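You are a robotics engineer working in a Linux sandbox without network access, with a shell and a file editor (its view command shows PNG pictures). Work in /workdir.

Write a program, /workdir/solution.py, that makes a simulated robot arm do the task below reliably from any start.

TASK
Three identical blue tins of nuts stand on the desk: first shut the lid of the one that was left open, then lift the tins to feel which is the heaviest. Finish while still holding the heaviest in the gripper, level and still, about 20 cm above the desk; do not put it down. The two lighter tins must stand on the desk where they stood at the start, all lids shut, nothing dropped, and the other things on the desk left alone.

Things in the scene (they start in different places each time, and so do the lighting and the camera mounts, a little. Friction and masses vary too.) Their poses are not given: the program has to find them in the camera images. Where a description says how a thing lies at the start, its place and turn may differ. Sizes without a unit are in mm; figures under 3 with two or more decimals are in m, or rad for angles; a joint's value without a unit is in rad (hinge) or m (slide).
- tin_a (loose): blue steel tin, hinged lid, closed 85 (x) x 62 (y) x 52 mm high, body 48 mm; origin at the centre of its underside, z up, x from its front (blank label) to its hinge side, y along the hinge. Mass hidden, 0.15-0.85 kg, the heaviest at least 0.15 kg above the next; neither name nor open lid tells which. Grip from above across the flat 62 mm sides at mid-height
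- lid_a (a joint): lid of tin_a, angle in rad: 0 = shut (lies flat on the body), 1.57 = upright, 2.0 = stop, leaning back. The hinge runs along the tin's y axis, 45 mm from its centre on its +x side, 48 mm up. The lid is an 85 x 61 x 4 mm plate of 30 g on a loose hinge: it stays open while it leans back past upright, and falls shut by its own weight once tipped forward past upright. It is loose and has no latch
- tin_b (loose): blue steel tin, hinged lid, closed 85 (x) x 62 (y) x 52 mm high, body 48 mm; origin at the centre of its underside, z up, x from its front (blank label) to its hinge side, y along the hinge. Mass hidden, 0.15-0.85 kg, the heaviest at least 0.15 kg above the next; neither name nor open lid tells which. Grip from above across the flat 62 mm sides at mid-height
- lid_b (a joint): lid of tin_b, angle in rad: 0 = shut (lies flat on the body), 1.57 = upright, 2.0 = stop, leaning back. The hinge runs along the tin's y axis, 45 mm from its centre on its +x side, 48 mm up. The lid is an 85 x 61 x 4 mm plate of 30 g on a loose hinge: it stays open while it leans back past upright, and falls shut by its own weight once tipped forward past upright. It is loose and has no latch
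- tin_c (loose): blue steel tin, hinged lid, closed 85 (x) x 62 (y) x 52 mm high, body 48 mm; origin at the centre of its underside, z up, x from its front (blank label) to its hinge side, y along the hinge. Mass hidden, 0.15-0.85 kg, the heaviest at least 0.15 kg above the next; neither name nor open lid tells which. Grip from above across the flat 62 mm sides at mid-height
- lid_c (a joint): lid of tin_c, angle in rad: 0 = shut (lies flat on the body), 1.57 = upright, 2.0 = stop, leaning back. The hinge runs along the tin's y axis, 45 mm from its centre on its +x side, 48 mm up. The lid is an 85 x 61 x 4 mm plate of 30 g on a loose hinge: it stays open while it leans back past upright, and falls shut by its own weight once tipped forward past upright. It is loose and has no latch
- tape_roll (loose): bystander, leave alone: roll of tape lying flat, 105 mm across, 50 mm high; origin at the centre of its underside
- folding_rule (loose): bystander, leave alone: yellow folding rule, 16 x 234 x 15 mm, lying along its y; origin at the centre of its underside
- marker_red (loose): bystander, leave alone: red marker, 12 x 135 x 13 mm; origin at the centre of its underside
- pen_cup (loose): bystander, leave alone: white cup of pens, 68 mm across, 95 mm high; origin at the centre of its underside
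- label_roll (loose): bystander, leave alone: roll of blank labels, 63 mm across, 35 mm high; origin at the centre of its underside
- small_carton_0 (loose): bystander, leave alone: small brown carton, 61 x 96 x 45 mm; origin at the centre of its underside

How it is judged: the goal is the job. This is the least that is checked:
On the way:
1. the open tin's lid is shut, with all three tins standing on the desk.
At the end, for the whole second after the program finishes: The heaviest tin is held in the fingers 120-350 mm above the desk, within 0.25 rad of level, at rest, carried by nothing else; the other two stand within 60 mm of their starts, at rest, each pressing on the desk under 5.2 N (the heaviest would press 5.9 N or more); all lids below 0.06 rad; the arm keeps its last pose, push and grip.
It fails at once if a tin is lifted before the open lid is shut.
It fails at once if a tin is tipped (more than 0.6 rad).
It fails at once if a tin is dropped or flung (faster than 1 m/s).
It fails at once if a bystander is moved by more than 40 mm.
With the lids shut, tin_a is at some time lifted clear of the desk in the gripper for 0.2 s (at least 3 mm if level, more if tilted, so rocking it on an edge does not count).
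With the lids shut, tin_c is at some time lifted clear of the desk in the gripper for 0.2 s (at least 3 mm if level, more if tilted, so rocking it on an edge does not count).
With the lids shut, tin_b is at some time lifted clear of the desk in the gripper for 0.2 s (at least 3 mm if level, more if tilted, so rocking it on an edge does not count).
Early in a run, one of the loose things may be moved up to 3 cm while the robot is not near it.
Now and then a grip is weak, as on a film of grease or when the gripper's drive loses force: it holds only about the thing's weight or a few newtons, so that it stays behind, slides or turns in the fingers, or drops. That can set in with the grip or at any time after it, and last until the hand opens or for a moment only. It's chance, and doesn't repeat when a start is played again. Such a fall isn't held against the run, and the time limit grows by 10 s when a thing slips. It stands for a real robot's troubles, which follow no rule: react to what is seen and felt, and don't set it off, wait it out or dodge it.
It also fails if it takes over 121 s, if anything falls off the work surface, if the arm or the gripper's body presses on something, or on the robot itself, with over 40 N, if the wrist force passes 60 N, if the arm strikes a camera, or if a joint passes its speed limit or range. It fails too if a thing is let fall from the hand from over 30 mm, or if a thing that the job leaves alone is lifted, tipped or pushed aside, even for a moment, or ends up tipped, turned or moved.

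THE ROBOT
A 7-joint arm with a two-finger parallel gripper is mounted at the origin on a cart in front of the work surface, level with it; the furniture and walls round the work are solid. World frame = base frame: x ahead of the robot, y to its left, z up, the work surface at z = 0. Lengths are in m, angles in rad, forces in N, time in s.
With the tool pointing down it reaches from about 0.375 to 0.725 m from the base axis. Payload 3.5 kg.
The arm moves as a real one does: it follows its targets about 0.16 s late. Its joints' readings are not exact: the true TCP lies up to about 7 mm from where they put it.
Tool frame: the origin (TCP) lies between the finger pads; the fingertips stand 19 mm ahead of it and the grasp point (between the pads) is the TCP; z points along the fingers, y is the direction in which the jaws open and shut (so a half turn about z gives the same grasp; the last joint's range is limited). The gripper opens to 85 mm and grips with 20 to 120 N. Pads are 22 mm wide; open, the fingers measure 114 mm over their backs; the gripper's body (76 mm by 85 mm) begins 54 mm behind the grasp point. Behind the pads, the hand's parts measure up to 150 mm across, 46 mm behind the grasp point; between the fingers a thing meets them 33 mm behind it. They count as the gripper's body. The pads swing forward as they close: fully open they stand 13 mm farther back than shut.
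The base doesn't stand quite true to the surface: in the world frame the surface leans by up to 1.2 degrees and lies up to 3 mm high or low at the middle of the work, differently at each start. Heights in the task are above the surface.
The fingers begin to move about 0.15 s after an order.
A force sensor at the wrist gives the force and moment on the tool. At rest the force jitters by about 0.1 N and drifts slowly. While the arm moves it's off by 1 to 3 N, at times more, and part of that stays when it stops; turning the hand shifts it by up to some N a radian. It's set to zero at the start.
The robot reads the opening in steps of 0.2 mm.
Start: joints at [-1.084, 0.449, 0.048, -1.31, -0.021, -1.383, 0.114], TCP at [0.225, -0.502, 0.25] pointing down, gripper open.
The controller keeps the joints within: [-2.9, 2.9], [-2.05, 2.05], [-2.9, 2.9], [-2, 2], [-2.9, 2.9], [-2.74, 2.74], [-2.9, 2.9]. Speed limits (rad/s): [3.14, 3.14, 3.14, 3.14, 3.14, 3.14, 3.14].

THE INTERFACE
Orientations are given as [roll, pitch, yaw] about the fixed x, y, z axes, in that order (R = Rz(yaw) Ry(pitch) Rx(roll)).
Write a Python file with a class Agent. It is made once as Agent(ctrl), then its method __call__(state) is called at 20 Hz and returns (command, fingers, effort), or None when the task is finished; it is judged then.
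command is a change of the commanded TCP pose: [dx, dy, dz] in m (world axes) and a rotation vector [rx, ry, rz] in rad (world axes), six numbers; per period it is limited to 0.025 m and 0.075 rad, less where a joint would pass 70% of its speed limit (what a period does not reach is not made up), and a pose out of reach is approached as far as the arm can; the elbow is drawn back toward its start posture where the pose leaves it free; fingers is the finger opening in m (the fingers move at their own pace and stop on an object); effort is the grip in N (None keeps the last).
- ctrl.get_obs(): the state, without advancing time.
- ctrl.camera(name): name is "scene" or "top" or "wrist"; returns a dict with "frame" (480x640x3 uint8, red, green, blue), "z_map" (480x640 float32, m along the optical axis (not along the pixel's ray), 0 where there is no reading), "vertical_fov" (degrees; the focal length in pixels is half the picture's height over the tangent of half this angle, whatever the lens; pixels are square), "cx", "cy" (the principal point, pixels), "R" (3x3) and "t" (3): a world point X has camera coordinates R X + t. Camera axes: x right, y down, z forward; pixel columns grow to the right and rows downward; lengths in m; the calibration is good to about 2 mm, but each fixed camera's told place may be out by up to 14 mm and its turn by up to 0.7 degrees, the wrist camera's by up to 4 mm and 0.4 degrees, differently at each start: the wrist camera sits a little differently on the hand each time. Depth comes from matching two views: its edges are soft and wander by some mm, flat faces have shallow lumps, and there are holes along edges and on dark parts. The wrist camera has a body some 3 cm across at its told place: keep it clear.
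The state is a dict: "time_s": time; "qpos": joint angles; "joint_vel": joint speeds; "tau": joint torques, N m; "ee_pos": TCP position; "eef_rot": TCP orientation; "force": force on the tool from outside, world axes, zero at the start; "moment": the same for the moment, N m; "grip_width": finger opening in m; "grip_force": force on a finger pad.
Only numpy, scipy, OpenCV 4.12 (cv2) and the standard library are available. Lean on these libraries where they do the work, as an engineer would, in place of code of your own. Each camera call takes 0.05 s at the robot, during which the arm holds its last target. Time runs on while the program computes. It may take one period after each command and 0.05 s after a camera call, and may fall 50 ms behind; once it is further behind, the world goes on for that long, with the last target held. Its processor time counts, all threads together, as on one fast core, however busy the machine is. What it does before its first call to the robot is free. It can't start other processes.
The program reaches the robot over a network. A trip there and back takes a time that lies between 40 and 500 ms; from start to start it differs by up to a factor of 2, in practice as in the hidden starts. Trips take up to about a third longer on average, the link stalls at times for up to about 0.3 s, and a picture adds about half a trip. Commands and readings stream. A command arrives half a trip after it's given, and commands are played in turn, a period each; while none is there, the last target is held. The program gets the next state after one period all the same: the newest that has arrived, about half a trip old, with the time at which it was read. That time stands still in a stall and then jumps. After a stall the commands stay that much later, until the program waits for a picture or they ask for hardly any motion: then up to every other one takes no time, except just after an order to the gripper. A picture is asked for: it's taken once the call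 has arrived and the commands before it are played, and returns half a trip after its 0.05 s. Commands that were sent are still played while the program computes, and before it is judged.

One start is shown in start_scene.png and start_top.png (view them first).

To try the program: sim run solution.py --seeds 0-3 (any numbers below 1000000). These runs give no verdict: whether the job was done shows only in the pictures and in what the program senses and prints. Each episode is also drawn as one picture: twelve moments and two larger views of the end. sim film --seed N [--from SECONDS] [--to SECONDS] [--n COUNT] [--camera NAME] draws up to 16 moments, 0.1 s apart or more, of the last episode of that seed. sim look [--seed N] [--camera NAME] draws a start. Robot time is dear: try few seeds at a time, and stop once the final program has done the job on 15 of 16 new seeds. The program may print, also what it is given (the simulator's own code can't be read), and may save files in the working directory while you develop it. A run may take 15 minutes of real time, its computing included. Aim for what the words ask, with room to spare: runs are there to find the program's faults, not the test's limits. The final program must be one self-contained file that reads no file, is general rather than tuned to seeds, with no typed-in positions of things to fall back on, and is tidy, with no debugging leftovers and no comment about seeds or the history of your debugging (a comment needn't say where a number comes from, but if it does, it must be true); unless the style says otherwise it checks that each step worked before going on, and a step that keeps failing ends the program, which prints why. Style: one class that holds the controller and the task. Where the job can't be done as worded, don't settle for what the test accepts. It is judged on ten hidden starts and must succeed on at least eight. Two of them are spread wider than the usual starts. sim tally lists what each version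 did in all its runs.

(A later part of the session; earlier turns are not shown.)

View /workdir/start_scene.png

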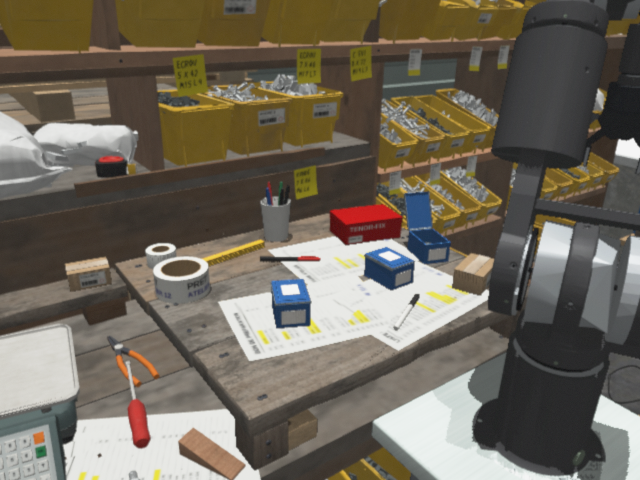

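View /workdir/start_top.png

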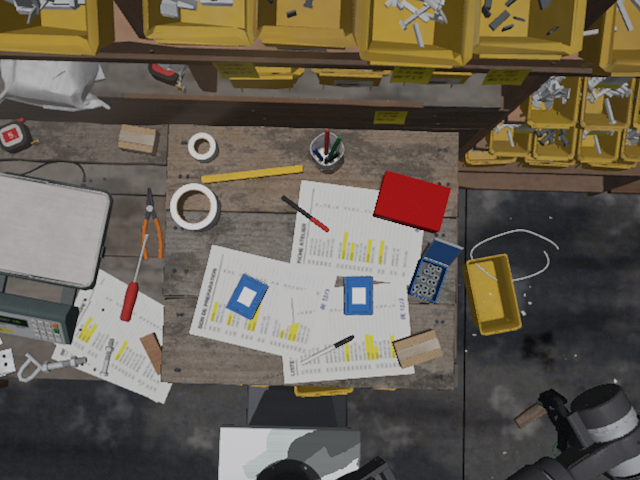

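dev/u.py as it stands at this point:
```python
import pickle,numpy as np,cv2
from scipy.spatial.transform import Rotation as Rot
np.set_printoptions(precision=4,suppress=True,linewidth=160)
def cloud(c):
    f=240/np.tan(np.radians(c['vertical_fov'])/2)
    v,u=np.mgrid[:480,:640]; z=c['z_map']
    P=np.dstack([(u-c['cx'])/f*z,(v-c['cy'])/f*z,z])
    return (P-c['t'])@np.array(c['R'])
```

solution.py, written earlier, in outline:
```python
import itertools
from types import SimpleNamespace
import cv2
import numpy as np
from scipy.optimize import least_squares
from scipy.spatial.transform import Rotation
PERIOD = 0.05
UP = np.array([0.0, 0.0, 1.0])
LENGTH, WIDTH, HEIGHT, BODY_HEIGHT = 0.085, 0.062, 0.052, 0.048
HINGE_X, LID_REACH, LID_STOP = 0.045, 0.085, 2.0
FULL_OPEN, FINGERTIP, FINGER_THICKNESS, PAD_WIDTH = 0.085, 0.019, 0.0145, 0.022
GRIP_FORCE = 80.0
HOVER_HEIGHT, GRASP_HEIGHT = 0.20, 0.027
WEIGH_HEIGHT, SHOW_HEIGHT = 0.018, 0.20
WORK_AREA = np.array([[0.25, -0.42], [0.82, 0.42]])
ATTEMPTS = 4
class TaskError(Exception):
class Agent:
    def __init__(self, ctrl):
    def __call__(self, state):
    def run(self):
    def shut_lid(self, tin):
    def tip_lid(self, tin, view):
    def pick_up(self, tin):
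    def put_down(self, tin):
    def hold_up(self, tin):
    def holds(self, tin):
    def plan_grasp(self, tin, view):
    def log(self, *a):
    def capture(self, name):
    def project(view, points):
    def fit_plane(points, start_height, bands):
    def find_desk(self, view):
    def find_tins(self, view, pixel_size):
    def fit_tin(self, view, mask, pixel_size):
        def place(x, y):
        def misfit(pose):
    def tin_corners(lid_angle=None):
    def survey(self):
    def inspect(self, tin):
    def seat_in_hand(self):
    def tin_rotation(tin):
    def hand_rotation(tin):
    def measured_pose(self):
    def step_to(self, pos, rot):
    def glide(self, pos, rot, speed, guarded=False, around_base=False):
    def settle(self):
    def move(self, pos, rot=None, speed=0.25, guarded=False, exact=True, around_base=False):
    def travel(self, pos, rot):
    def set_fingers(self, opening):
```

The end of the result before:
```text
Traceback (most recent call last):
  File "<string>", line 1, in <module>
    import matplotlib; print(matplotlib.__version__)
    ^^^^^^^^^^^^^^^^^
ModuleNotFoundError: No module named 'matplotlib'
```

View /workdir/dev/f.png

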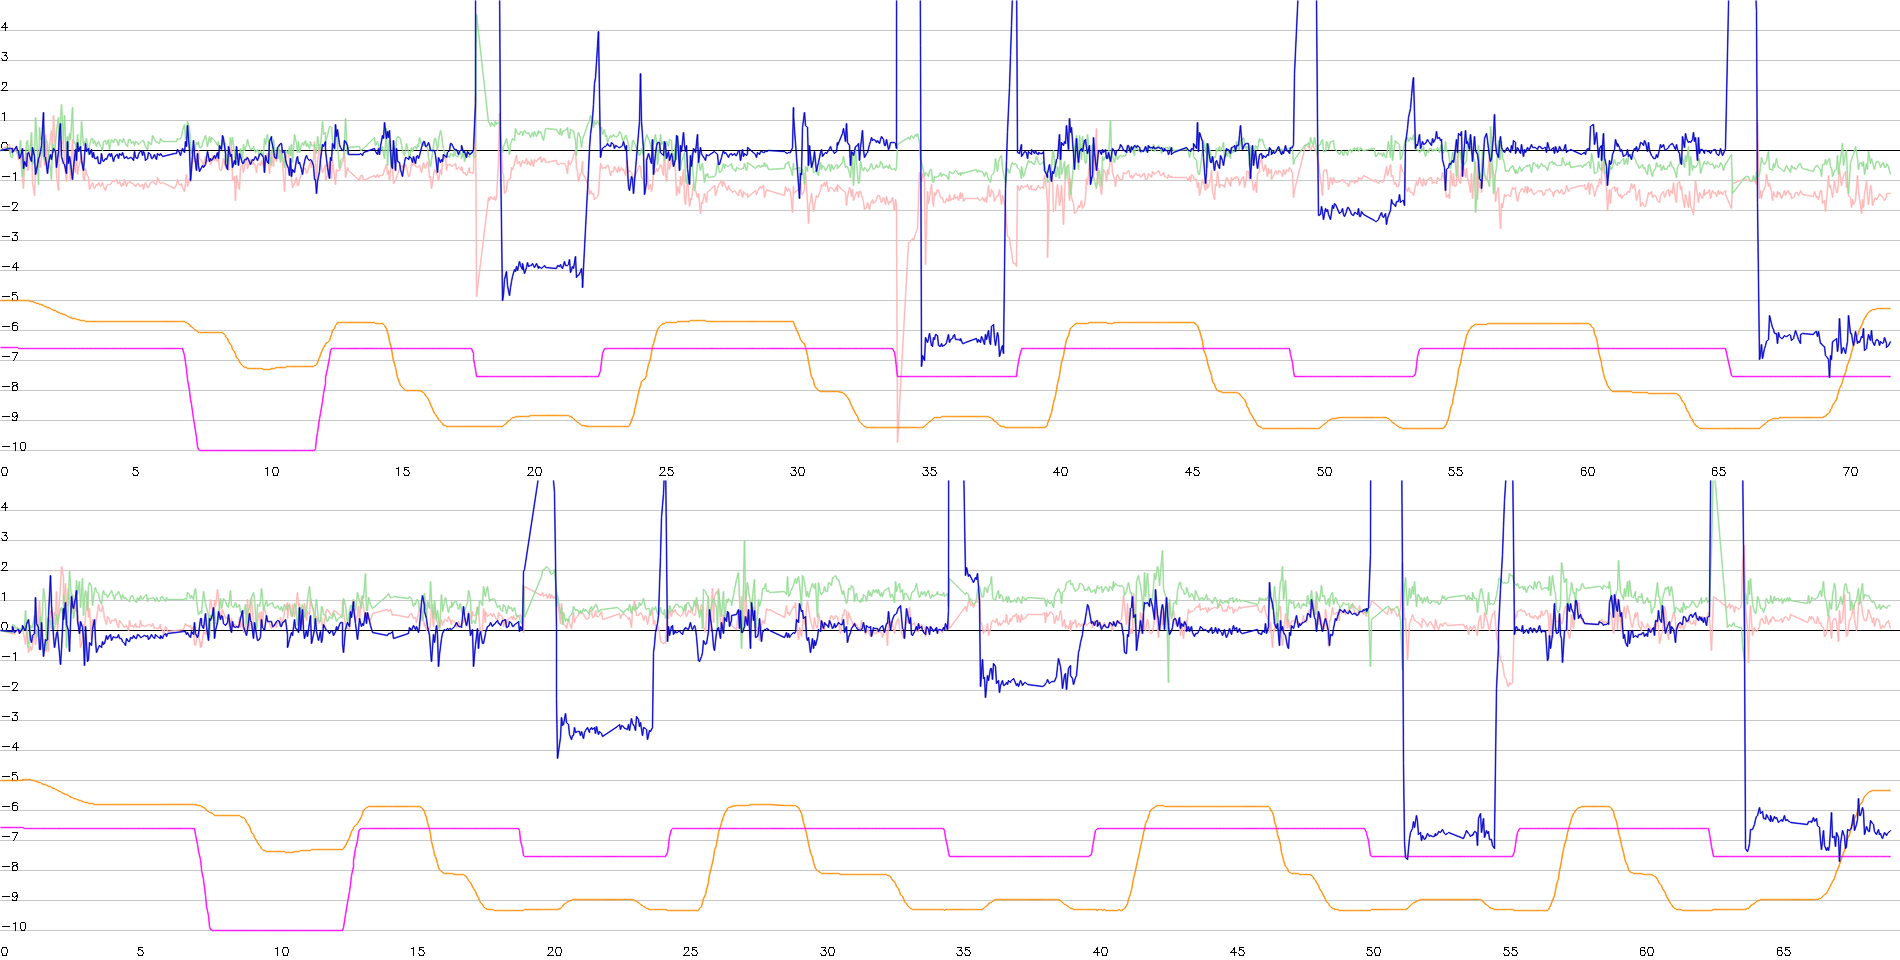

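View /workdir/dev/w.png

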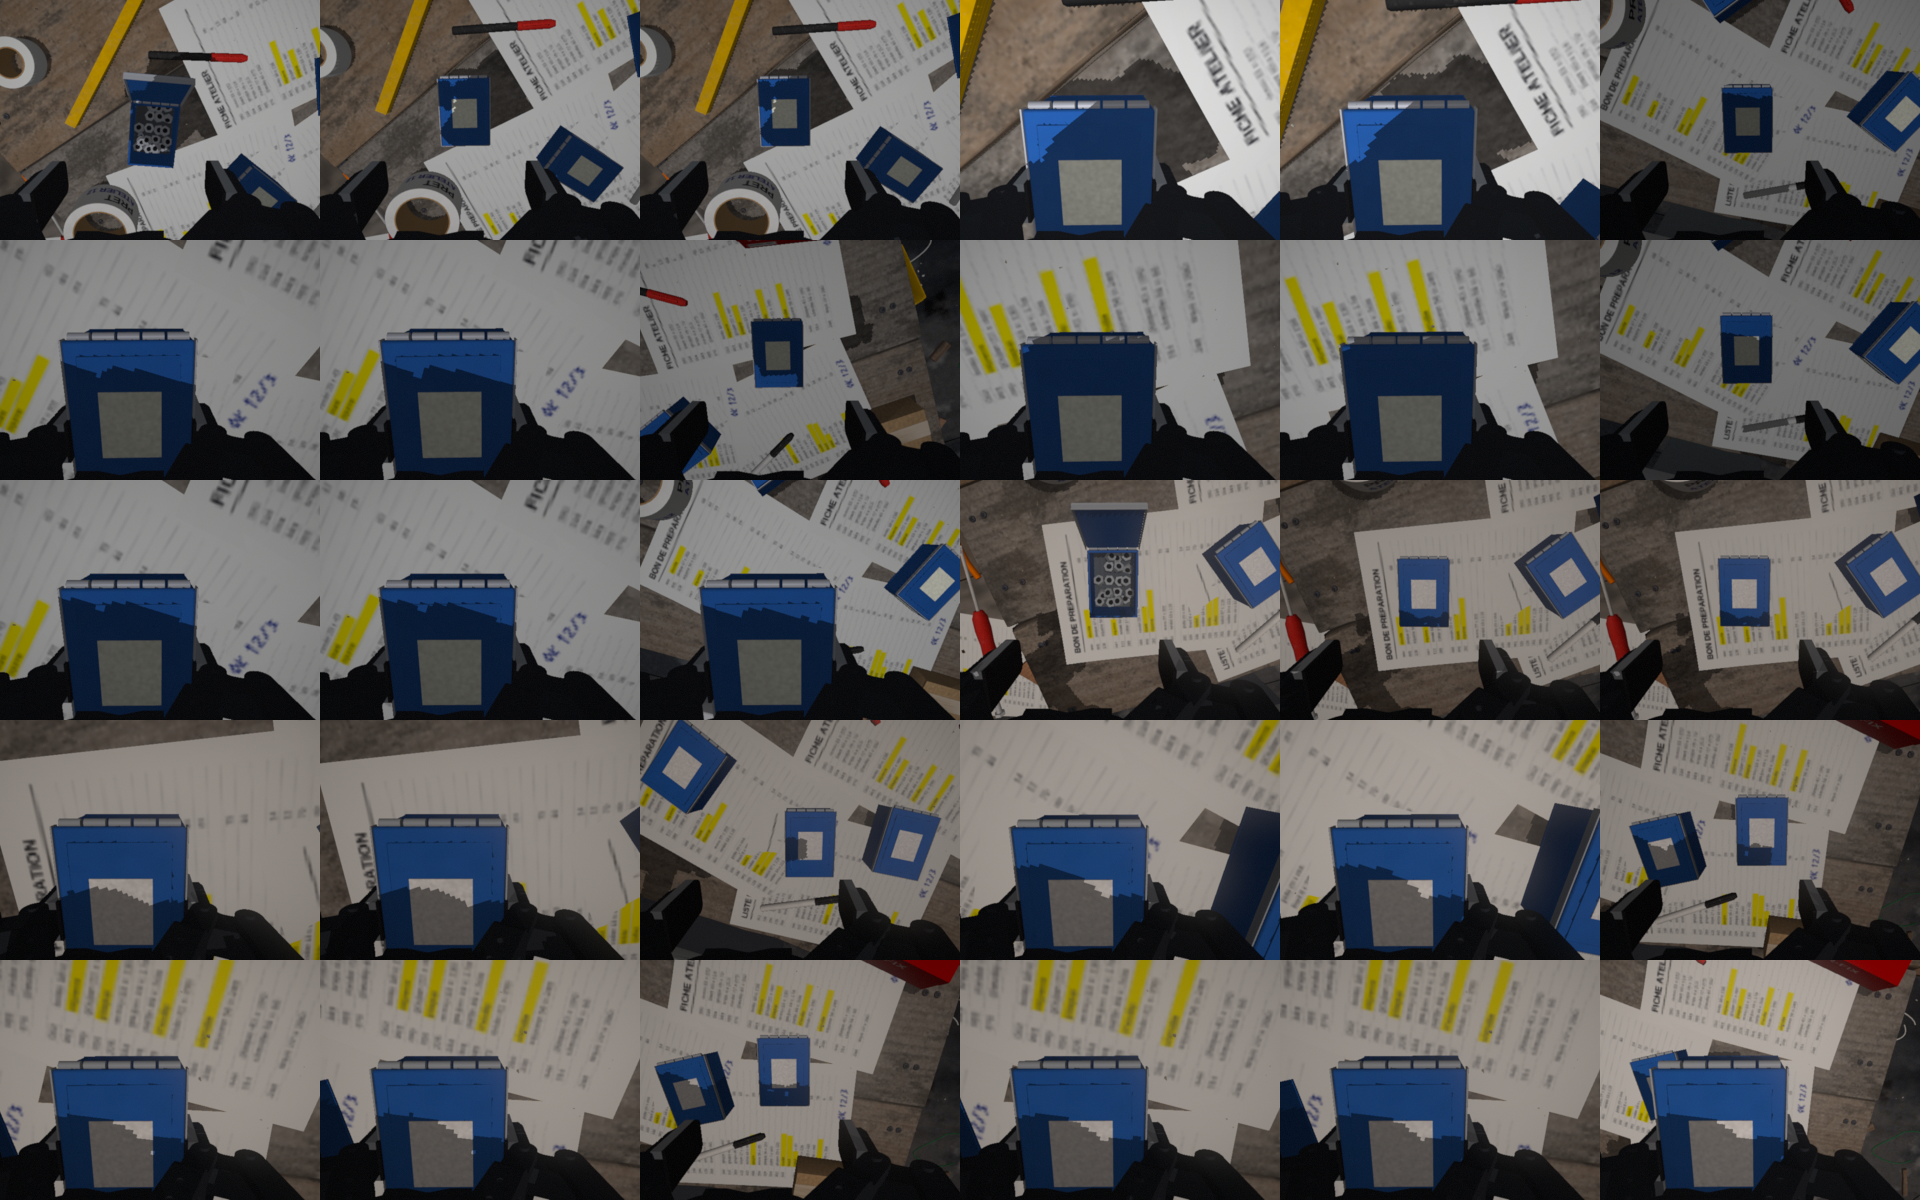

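```bash
cd /workdir; cat > dev/q.py <<'E'
import sys; sys.path.insert(0,'.')
from u import *
rec,pics=pickle.load(open(sys.argv[1],'rb'))
for s,p,f in rec[::int(sys.argv[4])]:
    if float(sys.argv[2])<s['time_s']<float(sys.argv[3]): print(round(s['time_s'],2),s['ee_pos'],p[2].round(4),f,round(s['grip_width'],4),round(s['grip_force'],1),s['force'].round(1),s['moment'].round(2),abs(s['joint_vel']).max().round(3))
E
python3 dev/q.py dev/log_4708420889.pkl 33.5 41 2; python3 dev/q.py dev/log_4708420889.pkl 2.8 6.2 4
cat > dev/m.py <<'E'
import sys; sys.path.insert(0,'.')
from u import *
import solution as S
o=[]
for f in sys.argv[1:]:
  rec,pics=pickle.load(open(f,'rb'))
  for n,st,d in pics:
    if n!='wrist' or st['grip_width']<.07: continue
    class C: camera=staticmethod(lambda n:d)
    a=S.Agent(C); a.state=st; v=a.capture(n); tins=a.find_tins(v,.27/v.focal)
    im=(255*(d['frame'][...,::-1]/255.)**.6).astype('u1').copy()
    cs,_=cv2.findContours(v.blue,cv2.RETR_LIST,cv2.CHAIN_APPROX_NONE); cv2.drawContours(im,cs,-1,(0,255,0),1)
    for t in tins:
        for q in a.project(v,Rot.from_euler('z',t.yaw).apply(a.tin_corners(2.0 if t.is_open else None))+t.pos): cv2.circle(im,tuple(q.round().astype(int)),2,(0,0,255),-1)
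    o.append(im[20:420,120:600])
while len(o)%4:o.append(o[0]*0)
cv2.imwrite('dev/o.png',np.vstack([np.hstack(o[i:i+4]) for i in range(0,len(o),4)]))
E
python3 dev/m.py dev/log_4710532167.pkl dev/log_4708420889.pkl; time sim look --seed 20 --camera top
```

View /workdir/dev/o.png

```text
33.54 [ 0.4239 -0.0484  0.0336] 0.0333 0.085 0.085 0.0 [-0.   1.5  0.1] [ 0.   -0.02  0.01] 0.009
33.64 [ 0.424  -0.0485  0.0335] 0.0333 0.085 0.085 0.0 [-0.   1.2  0.2] [ 0.01 -0.01  0.02] 0.002
33.73 [ 0.424  -0.0485  0.0334] 0.0333 0.085 0.085 0.0 [0.2 1.3 0.1] [0.   0.   0.02] 0.001
33.83 [ 0.4239 -0.0485  0.0334] 0.0333 0.085 0.085 0.0 [ 0.1  1.3 -0.1] [ 0.   -0.    0.01] 0.001
33.93 [ 0.4239 -0.0485  0.0334] 0.0333 0.085 0.085 0.0 [0.  1.2 0.1] [-0.   -0.01  0.03] 0.001
34.02 [ 0.4239 -0.0485  0.0334] 0.0333 0.085 0.085 0.0 [ 0.1  1.2 -0.2] [ 0.   -0.01  0.02] 0.001
34.13 [ 0.4239 -0.0485  0.0334] 0.0333 0.0 0.085 0.0 [0.  1.2 0. ] [ 0.01 -0.01  0.02] 0.001
34.23 [ 0.4239 -0.0485  0.0334] 0.0333 0.0 0.085 0.0 [ 0.   1.2 -0. ] [ 0.02 -0.01  0.02] 0.001
34.33 [ 0.4239 -0.0485  0.0333] 0.0333 0.0 0.085 0.0 [-0.   1.3 -0.1] [ 0.   -0.01  0.02] 0.001
34.39 [ 0.4239 -0.0485  0.0333] 0.0333 0.0 0.085 0.0 [0.  1.2 0. ] [ 0.01 -0.01  0.03] 0.001
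34.54 [ 0.4239 -0.0486  0.0333] 0.0333 0.0 0.085 0.0 [0.1 1.3 0.1] [ 0.   -0.01  0.02] 0.0
34.62 [ 0.4239 -0.0486  0.0333] 0.0333 0.0 0.0772 0.0 [0.  1.2 0.2] [ 0.01 -0.02  0.02] 0.001
34.72 [ 0.4244 -0.0488  0.0334] 0.0333 0.0 0.0646 0.4 [0.3 0.8 0.6] [-0.13 -0.03  0.01] 0.049
35.35 [ 0.4248 -0.0488  0.0335] 0.034 0.0 0.0615 48.3 [0.8 1.2 1.8] [ 0.08 -0.03 -0.  ] 0.004
35.45 [ 0.4248 -0.0489  0.0335] 0.036 0.0 0.0615 48.3 [1.  1.2 1.8] [ 0.05 -0.09  0.01] 0.006
35.55 [ 0.4246 -0.0489  0.0335] 0.0389 0.0 0.0615 48.4 [0.8 1.  1.8] [-0.06 -0.18  0.03] 0.013
35.65 [ 0.4244 -0.0488  0.0335] 0.0423 0.0 0.0615 48.3 [0.8 0.8 1.6] [-0.06 -0.18  0.03] 0.02
35.75 [ 0.424  -0.0488  0.0335] 0.0458 0.0 0.0615 48.3 [1.  1.1 1.7] [-0.09 -0.2   0.04] 0.02
35.85 [ 0.4231 -0.0488  0.0335] 0.0487 0.0 0.0615 48.4 [1.2 1.5 1. ] [-0.09 -0.2   0.03] 0.045
35.96 [ 0.4214 -0.0484  0.0349] 0.0506 0.0 0.0615 48.2 [ 0.1  1.1 -1. ] [-0.01 -0.01  0.03] 0.085
36.04 [ 0.4204 -0.048   0.0372] 0.0513 0.0 0.0615 48.2 [-0.   1.4 -1.6] [ 0.02 -0.01  0.02] 0.131
36.14 [ 0.4216 -0.0482  0.0412] 0.0513 0.0 0.0615 48.2 [ 0.2  1.3 -1.5] [0.01 0.   0.02] 0.074
36.26 [ 0.4226 -0.0483  0.0455] 0.0513 0.0 0.0615 48.2 [ 0.1  1.6 -1.3] [-0.01  0.    0.02] 0.069
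36.34 [ 0.4231 -0.0483  0.048 ] 0.0513 0.0 0.0615 48.2 [ 0.3  1.1 -1.6] [-0.   -0.    0.02] 0.056
36.46 [ 0.4235 -0.0484  0.0502] 0.0513 0.0 0.0615 48.2 [ 0.3  1.  -1.2] [ 0.   -0.01  0.01] 0.026
36.54 [ 0.4236 -0.0484  0.0509] 0.0513 0.0 0.0615 48.2 [ 0.2  1.3 -1.7] [-0.01 -0.    0.01] 0.011
36.63 [ 0.4237 -0.0484  0.0511] 0.0513 0.0 0.0615 48.2 [ 0.1  1.2 -1.9] [-0.01 -0.    0.02] 0.003
36.76 [ 0.4237 -0.0485  0.0513] 0.0513 0.0 0.0615 48.2 [ 0.3  1.  -1.8] [-0.01  0.    0.01] 0.001
36.85 [ 0.4238 -0.0485  0.0513] 0.0513 0.0 0.0615 48.2 [ 0.5  1.1 -1.8] [0.   0.   0.02] 0.001
36.94 [ 0.4238 -0.0485  0.0513] 0.0513 0.0 0.0615 48.2 [ 0.2  1.1 -1.7] [ 0.01 -0.    0.02] 0.001
37.01 [ 0.4238 -0.0485  0.0513] 0.0513 0.0 0.0615 48.2 [ 0.3  0.9 -1.7] [-0.01 -0.    0.02] 0.001
37.14 [ 0.4238 -0.0485  0.0513] 0.0513 0.0 0.0615 48.2 [ 0.4  1.  -1.7] [-0.01  0.    0.01] 0.001
37.26 [ 0.4238 -0.0485  0.0513] 0.0513 0.0 0.0615 48.2 [ 0.2  1.1 -1.8] [-0.01  0.01  0.  ] 0.001
37.36 [ 0.4238 -0.0485  0.0513] 0.0513 0.0 0.0615 48.2 [ 0.3  1.  -1.7] [-0.    0.    0.01] 0.001
37.44 [ 0.4238 -0.0485  0.0514] 0.0513 0.0 0.0615 48.2 [ 0.4  1.1 -1.8] [ 0.01 -0.01  0.02] 0.001
37.55 [ 0.4238 -0.0485  0.0514] 0.0513 0.0 0.0615 48.2 [ 0.4  1.  -1.7] [-0.    0.    0.01] 0.001
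38.18 [ 0.4238 -0.0485  0.0513] 0.0506 0.0 0.0615 48.2 [ 0.5  1.  -1.9] [ 0.   -0.    0.02] 0.001
38.27 [ 0.4238 -0.0485  0.0513] 0.0487 0.0 0.0615 48.2 [ 0.3  0.9 -1.8] [-0.01  0.01  0.  ] 0.001
38.36 [ 0.4238 -0.0485  0.0513] 0.0458 0.0 0.0615 48.2 [ 0.4  1.  -1.6] [-0.    0.    0.03] 0.001
38.48 [ 0.4238 -0.0485  0.0514] 0.0423 0.0 0.0615 48.2 [ 0.6  0.9 -1.8] [-0.    0.01  0.02] 0.001
38.57 [ 0.4239 -0.0485  0.0514] 0.0389 0.0 0.0615 48.2 [ 0.5  0.7 -1.7] [ 0.   -0.    0.02] 0.001
38.67 [ 0.4244 -0.0485  0.0513] 0.036 0.0 0.0615 48.2 [ 0.5  1.3 -1.6] [ 0.01 -0.    0.  ] 0.041
38.77 [ 0.4253 -0.0486  0.0503] 0.034 0.0 0.0615 48.1 [ 0.3  1.4 -0.9] [ 0.   -0.    0.02] 0.057
38.88 [ 0.4256 -0.0486  0.0474] 0.0333 0.0 0.0615 48.1 [ 0.5  0.9 -1.5] [-0.01  0.    0.03] 0.075
38.98 [ 0.4249 -0.0485  0.0432] 0.0333 0.0 0.0615 48.1 [ 0.3  1.3 -1.5] [0.   0.   0.02] 0.086
39.05 [ 0.4246 -0.0485  0.0407] 0.0333 0.0 0.0615 48.1 [ 0.1  1.6 -2. ] [0.01 0.01 0.03] 0.082
39.18 [ 0.4242 -0.0484  0.0366] 0.0333 0.0 0.0615 48.1 [ 0.3  1.7 -1.2] [ 0.01 -0.02  0.02] 0.06
39.25 [ 0.4241 -0.0484  0.0351] 0.0333 0.0 0.0615 48.1 [ 0.2  1.6 -1.6] [-0.01 -0.    0.03] 0.042
39.37 [ 0.424  -0.0484  0.0339] 0.0333 0.0 0.0615 48.1 [ 0.4  1.3 -1.6] [ 0.   -0.    0.03] 0.015
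39.48 [ 0.424  -0.0484  0.0335] 0.0333 0.085 0.0615 48.1 [ 0.2  1.4 -0.8] [-0.01  0.04  0.01] 0.002
39.58 [ 0.424  -0.0484  0.0335] 0.0333 0.085 0.0615 48.1 [ 0.1  1.5 -0.4] [0.01 0.02 0.01] 0.002
39.67 [ 0.4241 -0.0484  0.0335] 0.0333 0.085 0.0615 48.1 [0.1 1.4 0.1] [-0.05  0.03  0.03] 0.003
39.77 [ 0.4241 -0.0484  0.0335] 0.0333 0.085 0.0615 48.1 [0.1 1.3 0.6] [-0.05  0.02  0.03] 0.0
39.85 [ 0.4241 -0.0484  0.0335] 0.0333 0.085 0.0615 48.1 [0.2 1.5 0.8] [-0.05  0.03  0.01] 0.001
39.95 [ 0.424  -0.0483  0.0334] 0.0333 0.085 0.0629 0.0 [0.3 1.2 0.2] [ 0.02 -0.02  0.03] 0.006
40.07 [ 0.4239 -0.0483  0.0334] 0.0333 0.085 0.0785 0.0 [0.3 1.4 0.1] [ 0.   -0.02  0.02] 0.001
40.17 [ 0.4239 -0.0483  0.0333] 0.0333 0.085 0.085 0.0 [0.2 1.5 0.3] [ 0.01 -0.01  0.02] 0.001
40.25 [ 0.4239 -0.0483  0.0333] 0.0333 0.085 0.085 0.0 [0.3 1.4 0.2] [ 0.   -0.01  0.02] 0.001
40.37 [ 0.4239 -0.0483  0.0333] 0.0333 0.085 0.085 0.0 [0.1 1.3 0.1] [ 0.   -0.01  0.01] 0.001
40.47 [ 0.4239 -0.0483  0.0333] 0.0333 0.085 0.085 0.0 [0.1 1.5 0.1] [ 0.02 -0.01  0.02] 0.001
40.58 [ 0.4239 -0.0484  0.0333] 0.0333 0.085 0.085 0.0 [0.1 1.3 0.1] [ 0.   -0.01  0.03] 0.001
40.68 [ 0.4239 -0.0484  0.0333] 0.0365 0.085 0.085 0.0 [0.1 1.4 0.2] [-0.    0.    0.02] 0.001
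40.77 [ 0.4239 -0.0483  0.0333] 0.0459 0.085 0.085 0.0 [0.3 1.6 0.2] [ 0.01 -0.01  0.02] 0.002
40.83 [ 0.4239 -0.0484  0.0333] 0.0608 0.085 0.085 0.0 [0.2 1.6 0.1] [ 0.01 -0.    0.01] 0.002
40.96 [ 0.4239 -0.0485  0.0333] 0.08 0.085 0.085 0.0 [0.2 1.5 0.3] [0.02 0.   0.03] 0.001
3.01 [0.4791 0.0678 0.2143] 0.2086 0.085 0.085 0.0 [-0.4  1.7  0.1] [ 0.06 -0.01  0.01] 0.425
3.21 [0.4678 0.1045 0.2119] 0.2084 0.085 0.085 0.0 [ 1.3  0.6 -1.1] [0.02 0.   0.01] 0.337
3.39 [0.4589 0.1263 0.2103] 0.2084 0.085 0.085 0.0 [0.4 0.8 0. ] [0.03 0.01 0.  ] 0.224
3.6 [0.4543 0.1339 0.2094] 0.2084 0.085 0.085 0.0 [ 0.8  1.2 -0.6] [0.03 0.   0.03] 0.119
3.79 [0.4521 0.1335 0.2093] 0.2084 0.085 0.085 0.0 [ 0.6  1.3 -0.5] [0.01 0.   0.01] 0.118
4.0 [0.4532 0.134  0.2091] 0.2084 0.085 0.085 0.0 [ 0.3  1.2 -0.2] [0.01 0.01 0.01] 0.109
4.2 [0.4536 0.1342 0.2089] 0.2084 0.085 0.085 0.0 [ 0.3  1.  -0.3] [ 0.01 -0.01  0.02] 0.102
4.38 [0.4538 0.1344 0.2089] 0.2084 0.085 0.085 0.0 [ 0.3  1.2 -0.3] [0.01 0.   0.01] 0.096
4.59 [0.4538 0.1344 0.2089] 0.2084 0.085 0.085 0.0 [ 0.2  1.1 -0.5] [ 0.02 -0.    0.01] 0.088
4.79 [0.4539 0.1345 0.2089] 0.2084 0.085 0.085 0.0 [ 0.1  1.1 -0.3] [0.01 0.02 0.01] 0.082
5.0 [0.4539 0.1344 0.2089] 0.2084 0.085 0.085 0.0 [ 0.1  0.9 -0.3] [0.01 0.   0.02] 0.076
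5.17 [0.4539 0.1345 0.2089] 0.2084 0.085 0.085 0.0 [ 0.1  1.1 -0.3] [0.02 0.01 0.01] 0.07
5.4 [0.454  0.1345 0.2089] 0.2084 0.085 0.085 0.0 [ 0.2  1.  -0.2] [ 0.01 -0.01  0.01] 0.066
5.59 [0.454  0.1345 0.2089] 0.2084 0.085 0.085 0.0 [ 0.2  1.1 -0.2] [ 0.01 -0.    0.02] 0.061
5.79 [0.454  0.1345 0.2089] 0.2084 0.085 0.085 0.0 [ 0.1  1.  -0.3] [0.01 0.01 0.01] 0.056
5.99 [0.454  0.1345 0.2089] 0.2084 0.085 0.085 0.0 [-0.2  1.  -0.2] [ 0.02 -0.01  0.02] 0.052
picture: /workdir/pics/look_1.png

real	0m3.304s
user	0m0.036s
sys	0m0.005s
```

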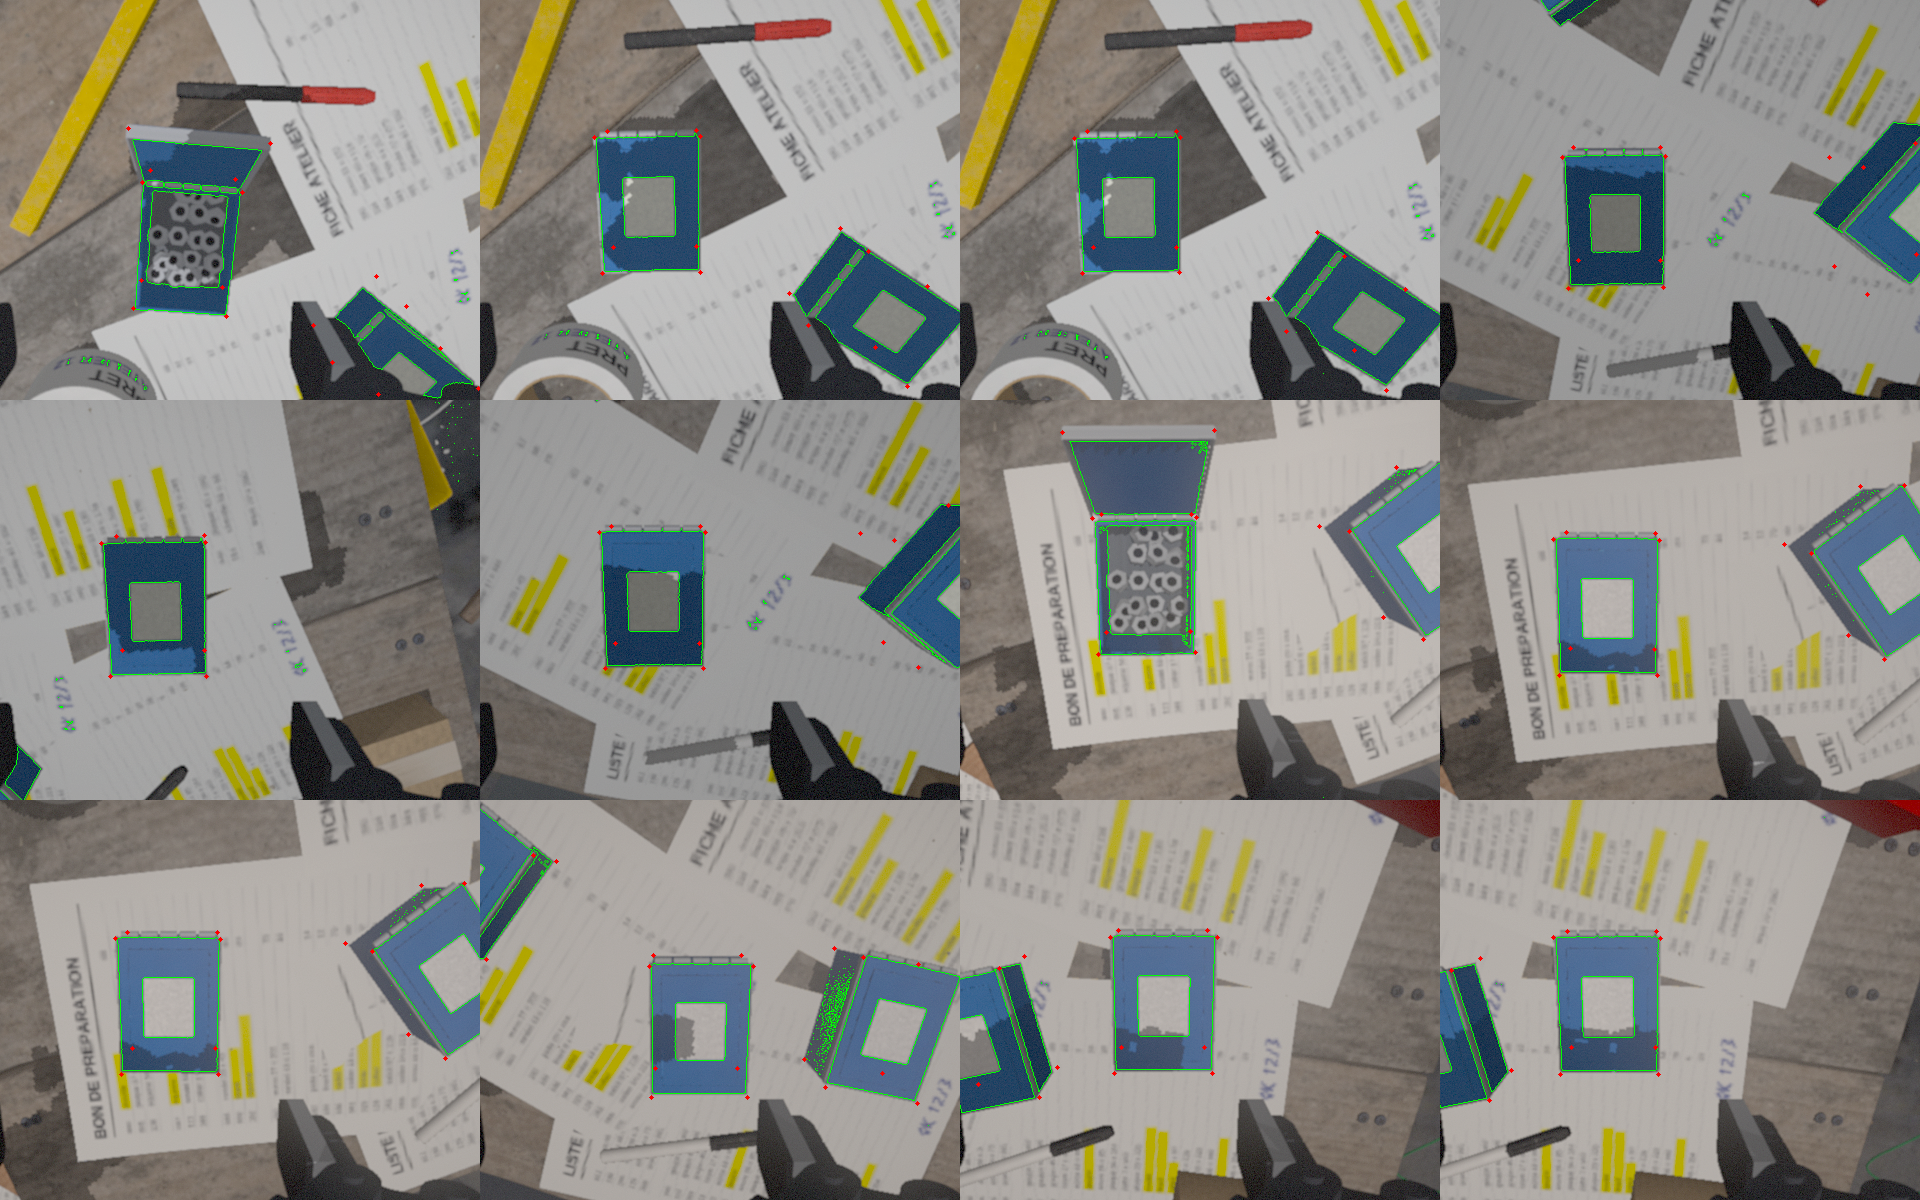

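```bash
cd /workdir; for s in $(seq 21 44); do sim look --seed $s --camera top; done | awk '{print $2}' > dev/looks; python3 - <<'E'
import cv2,numpy as np
I=[cv2.imread(f.strip()) for f in open('dev/looks')]; print(I[0].shape)
I=[cv2.resize(i,(640,480))[110:400,160:480] for i in I]
cv2.imwrite('dev/tops.png',np.vstack([np.hstack(I[i:i+6]) for i in range(0,24,6)]))
E
```

View /workdir/dev/tops.png

```text
(480, 640, 3)
```

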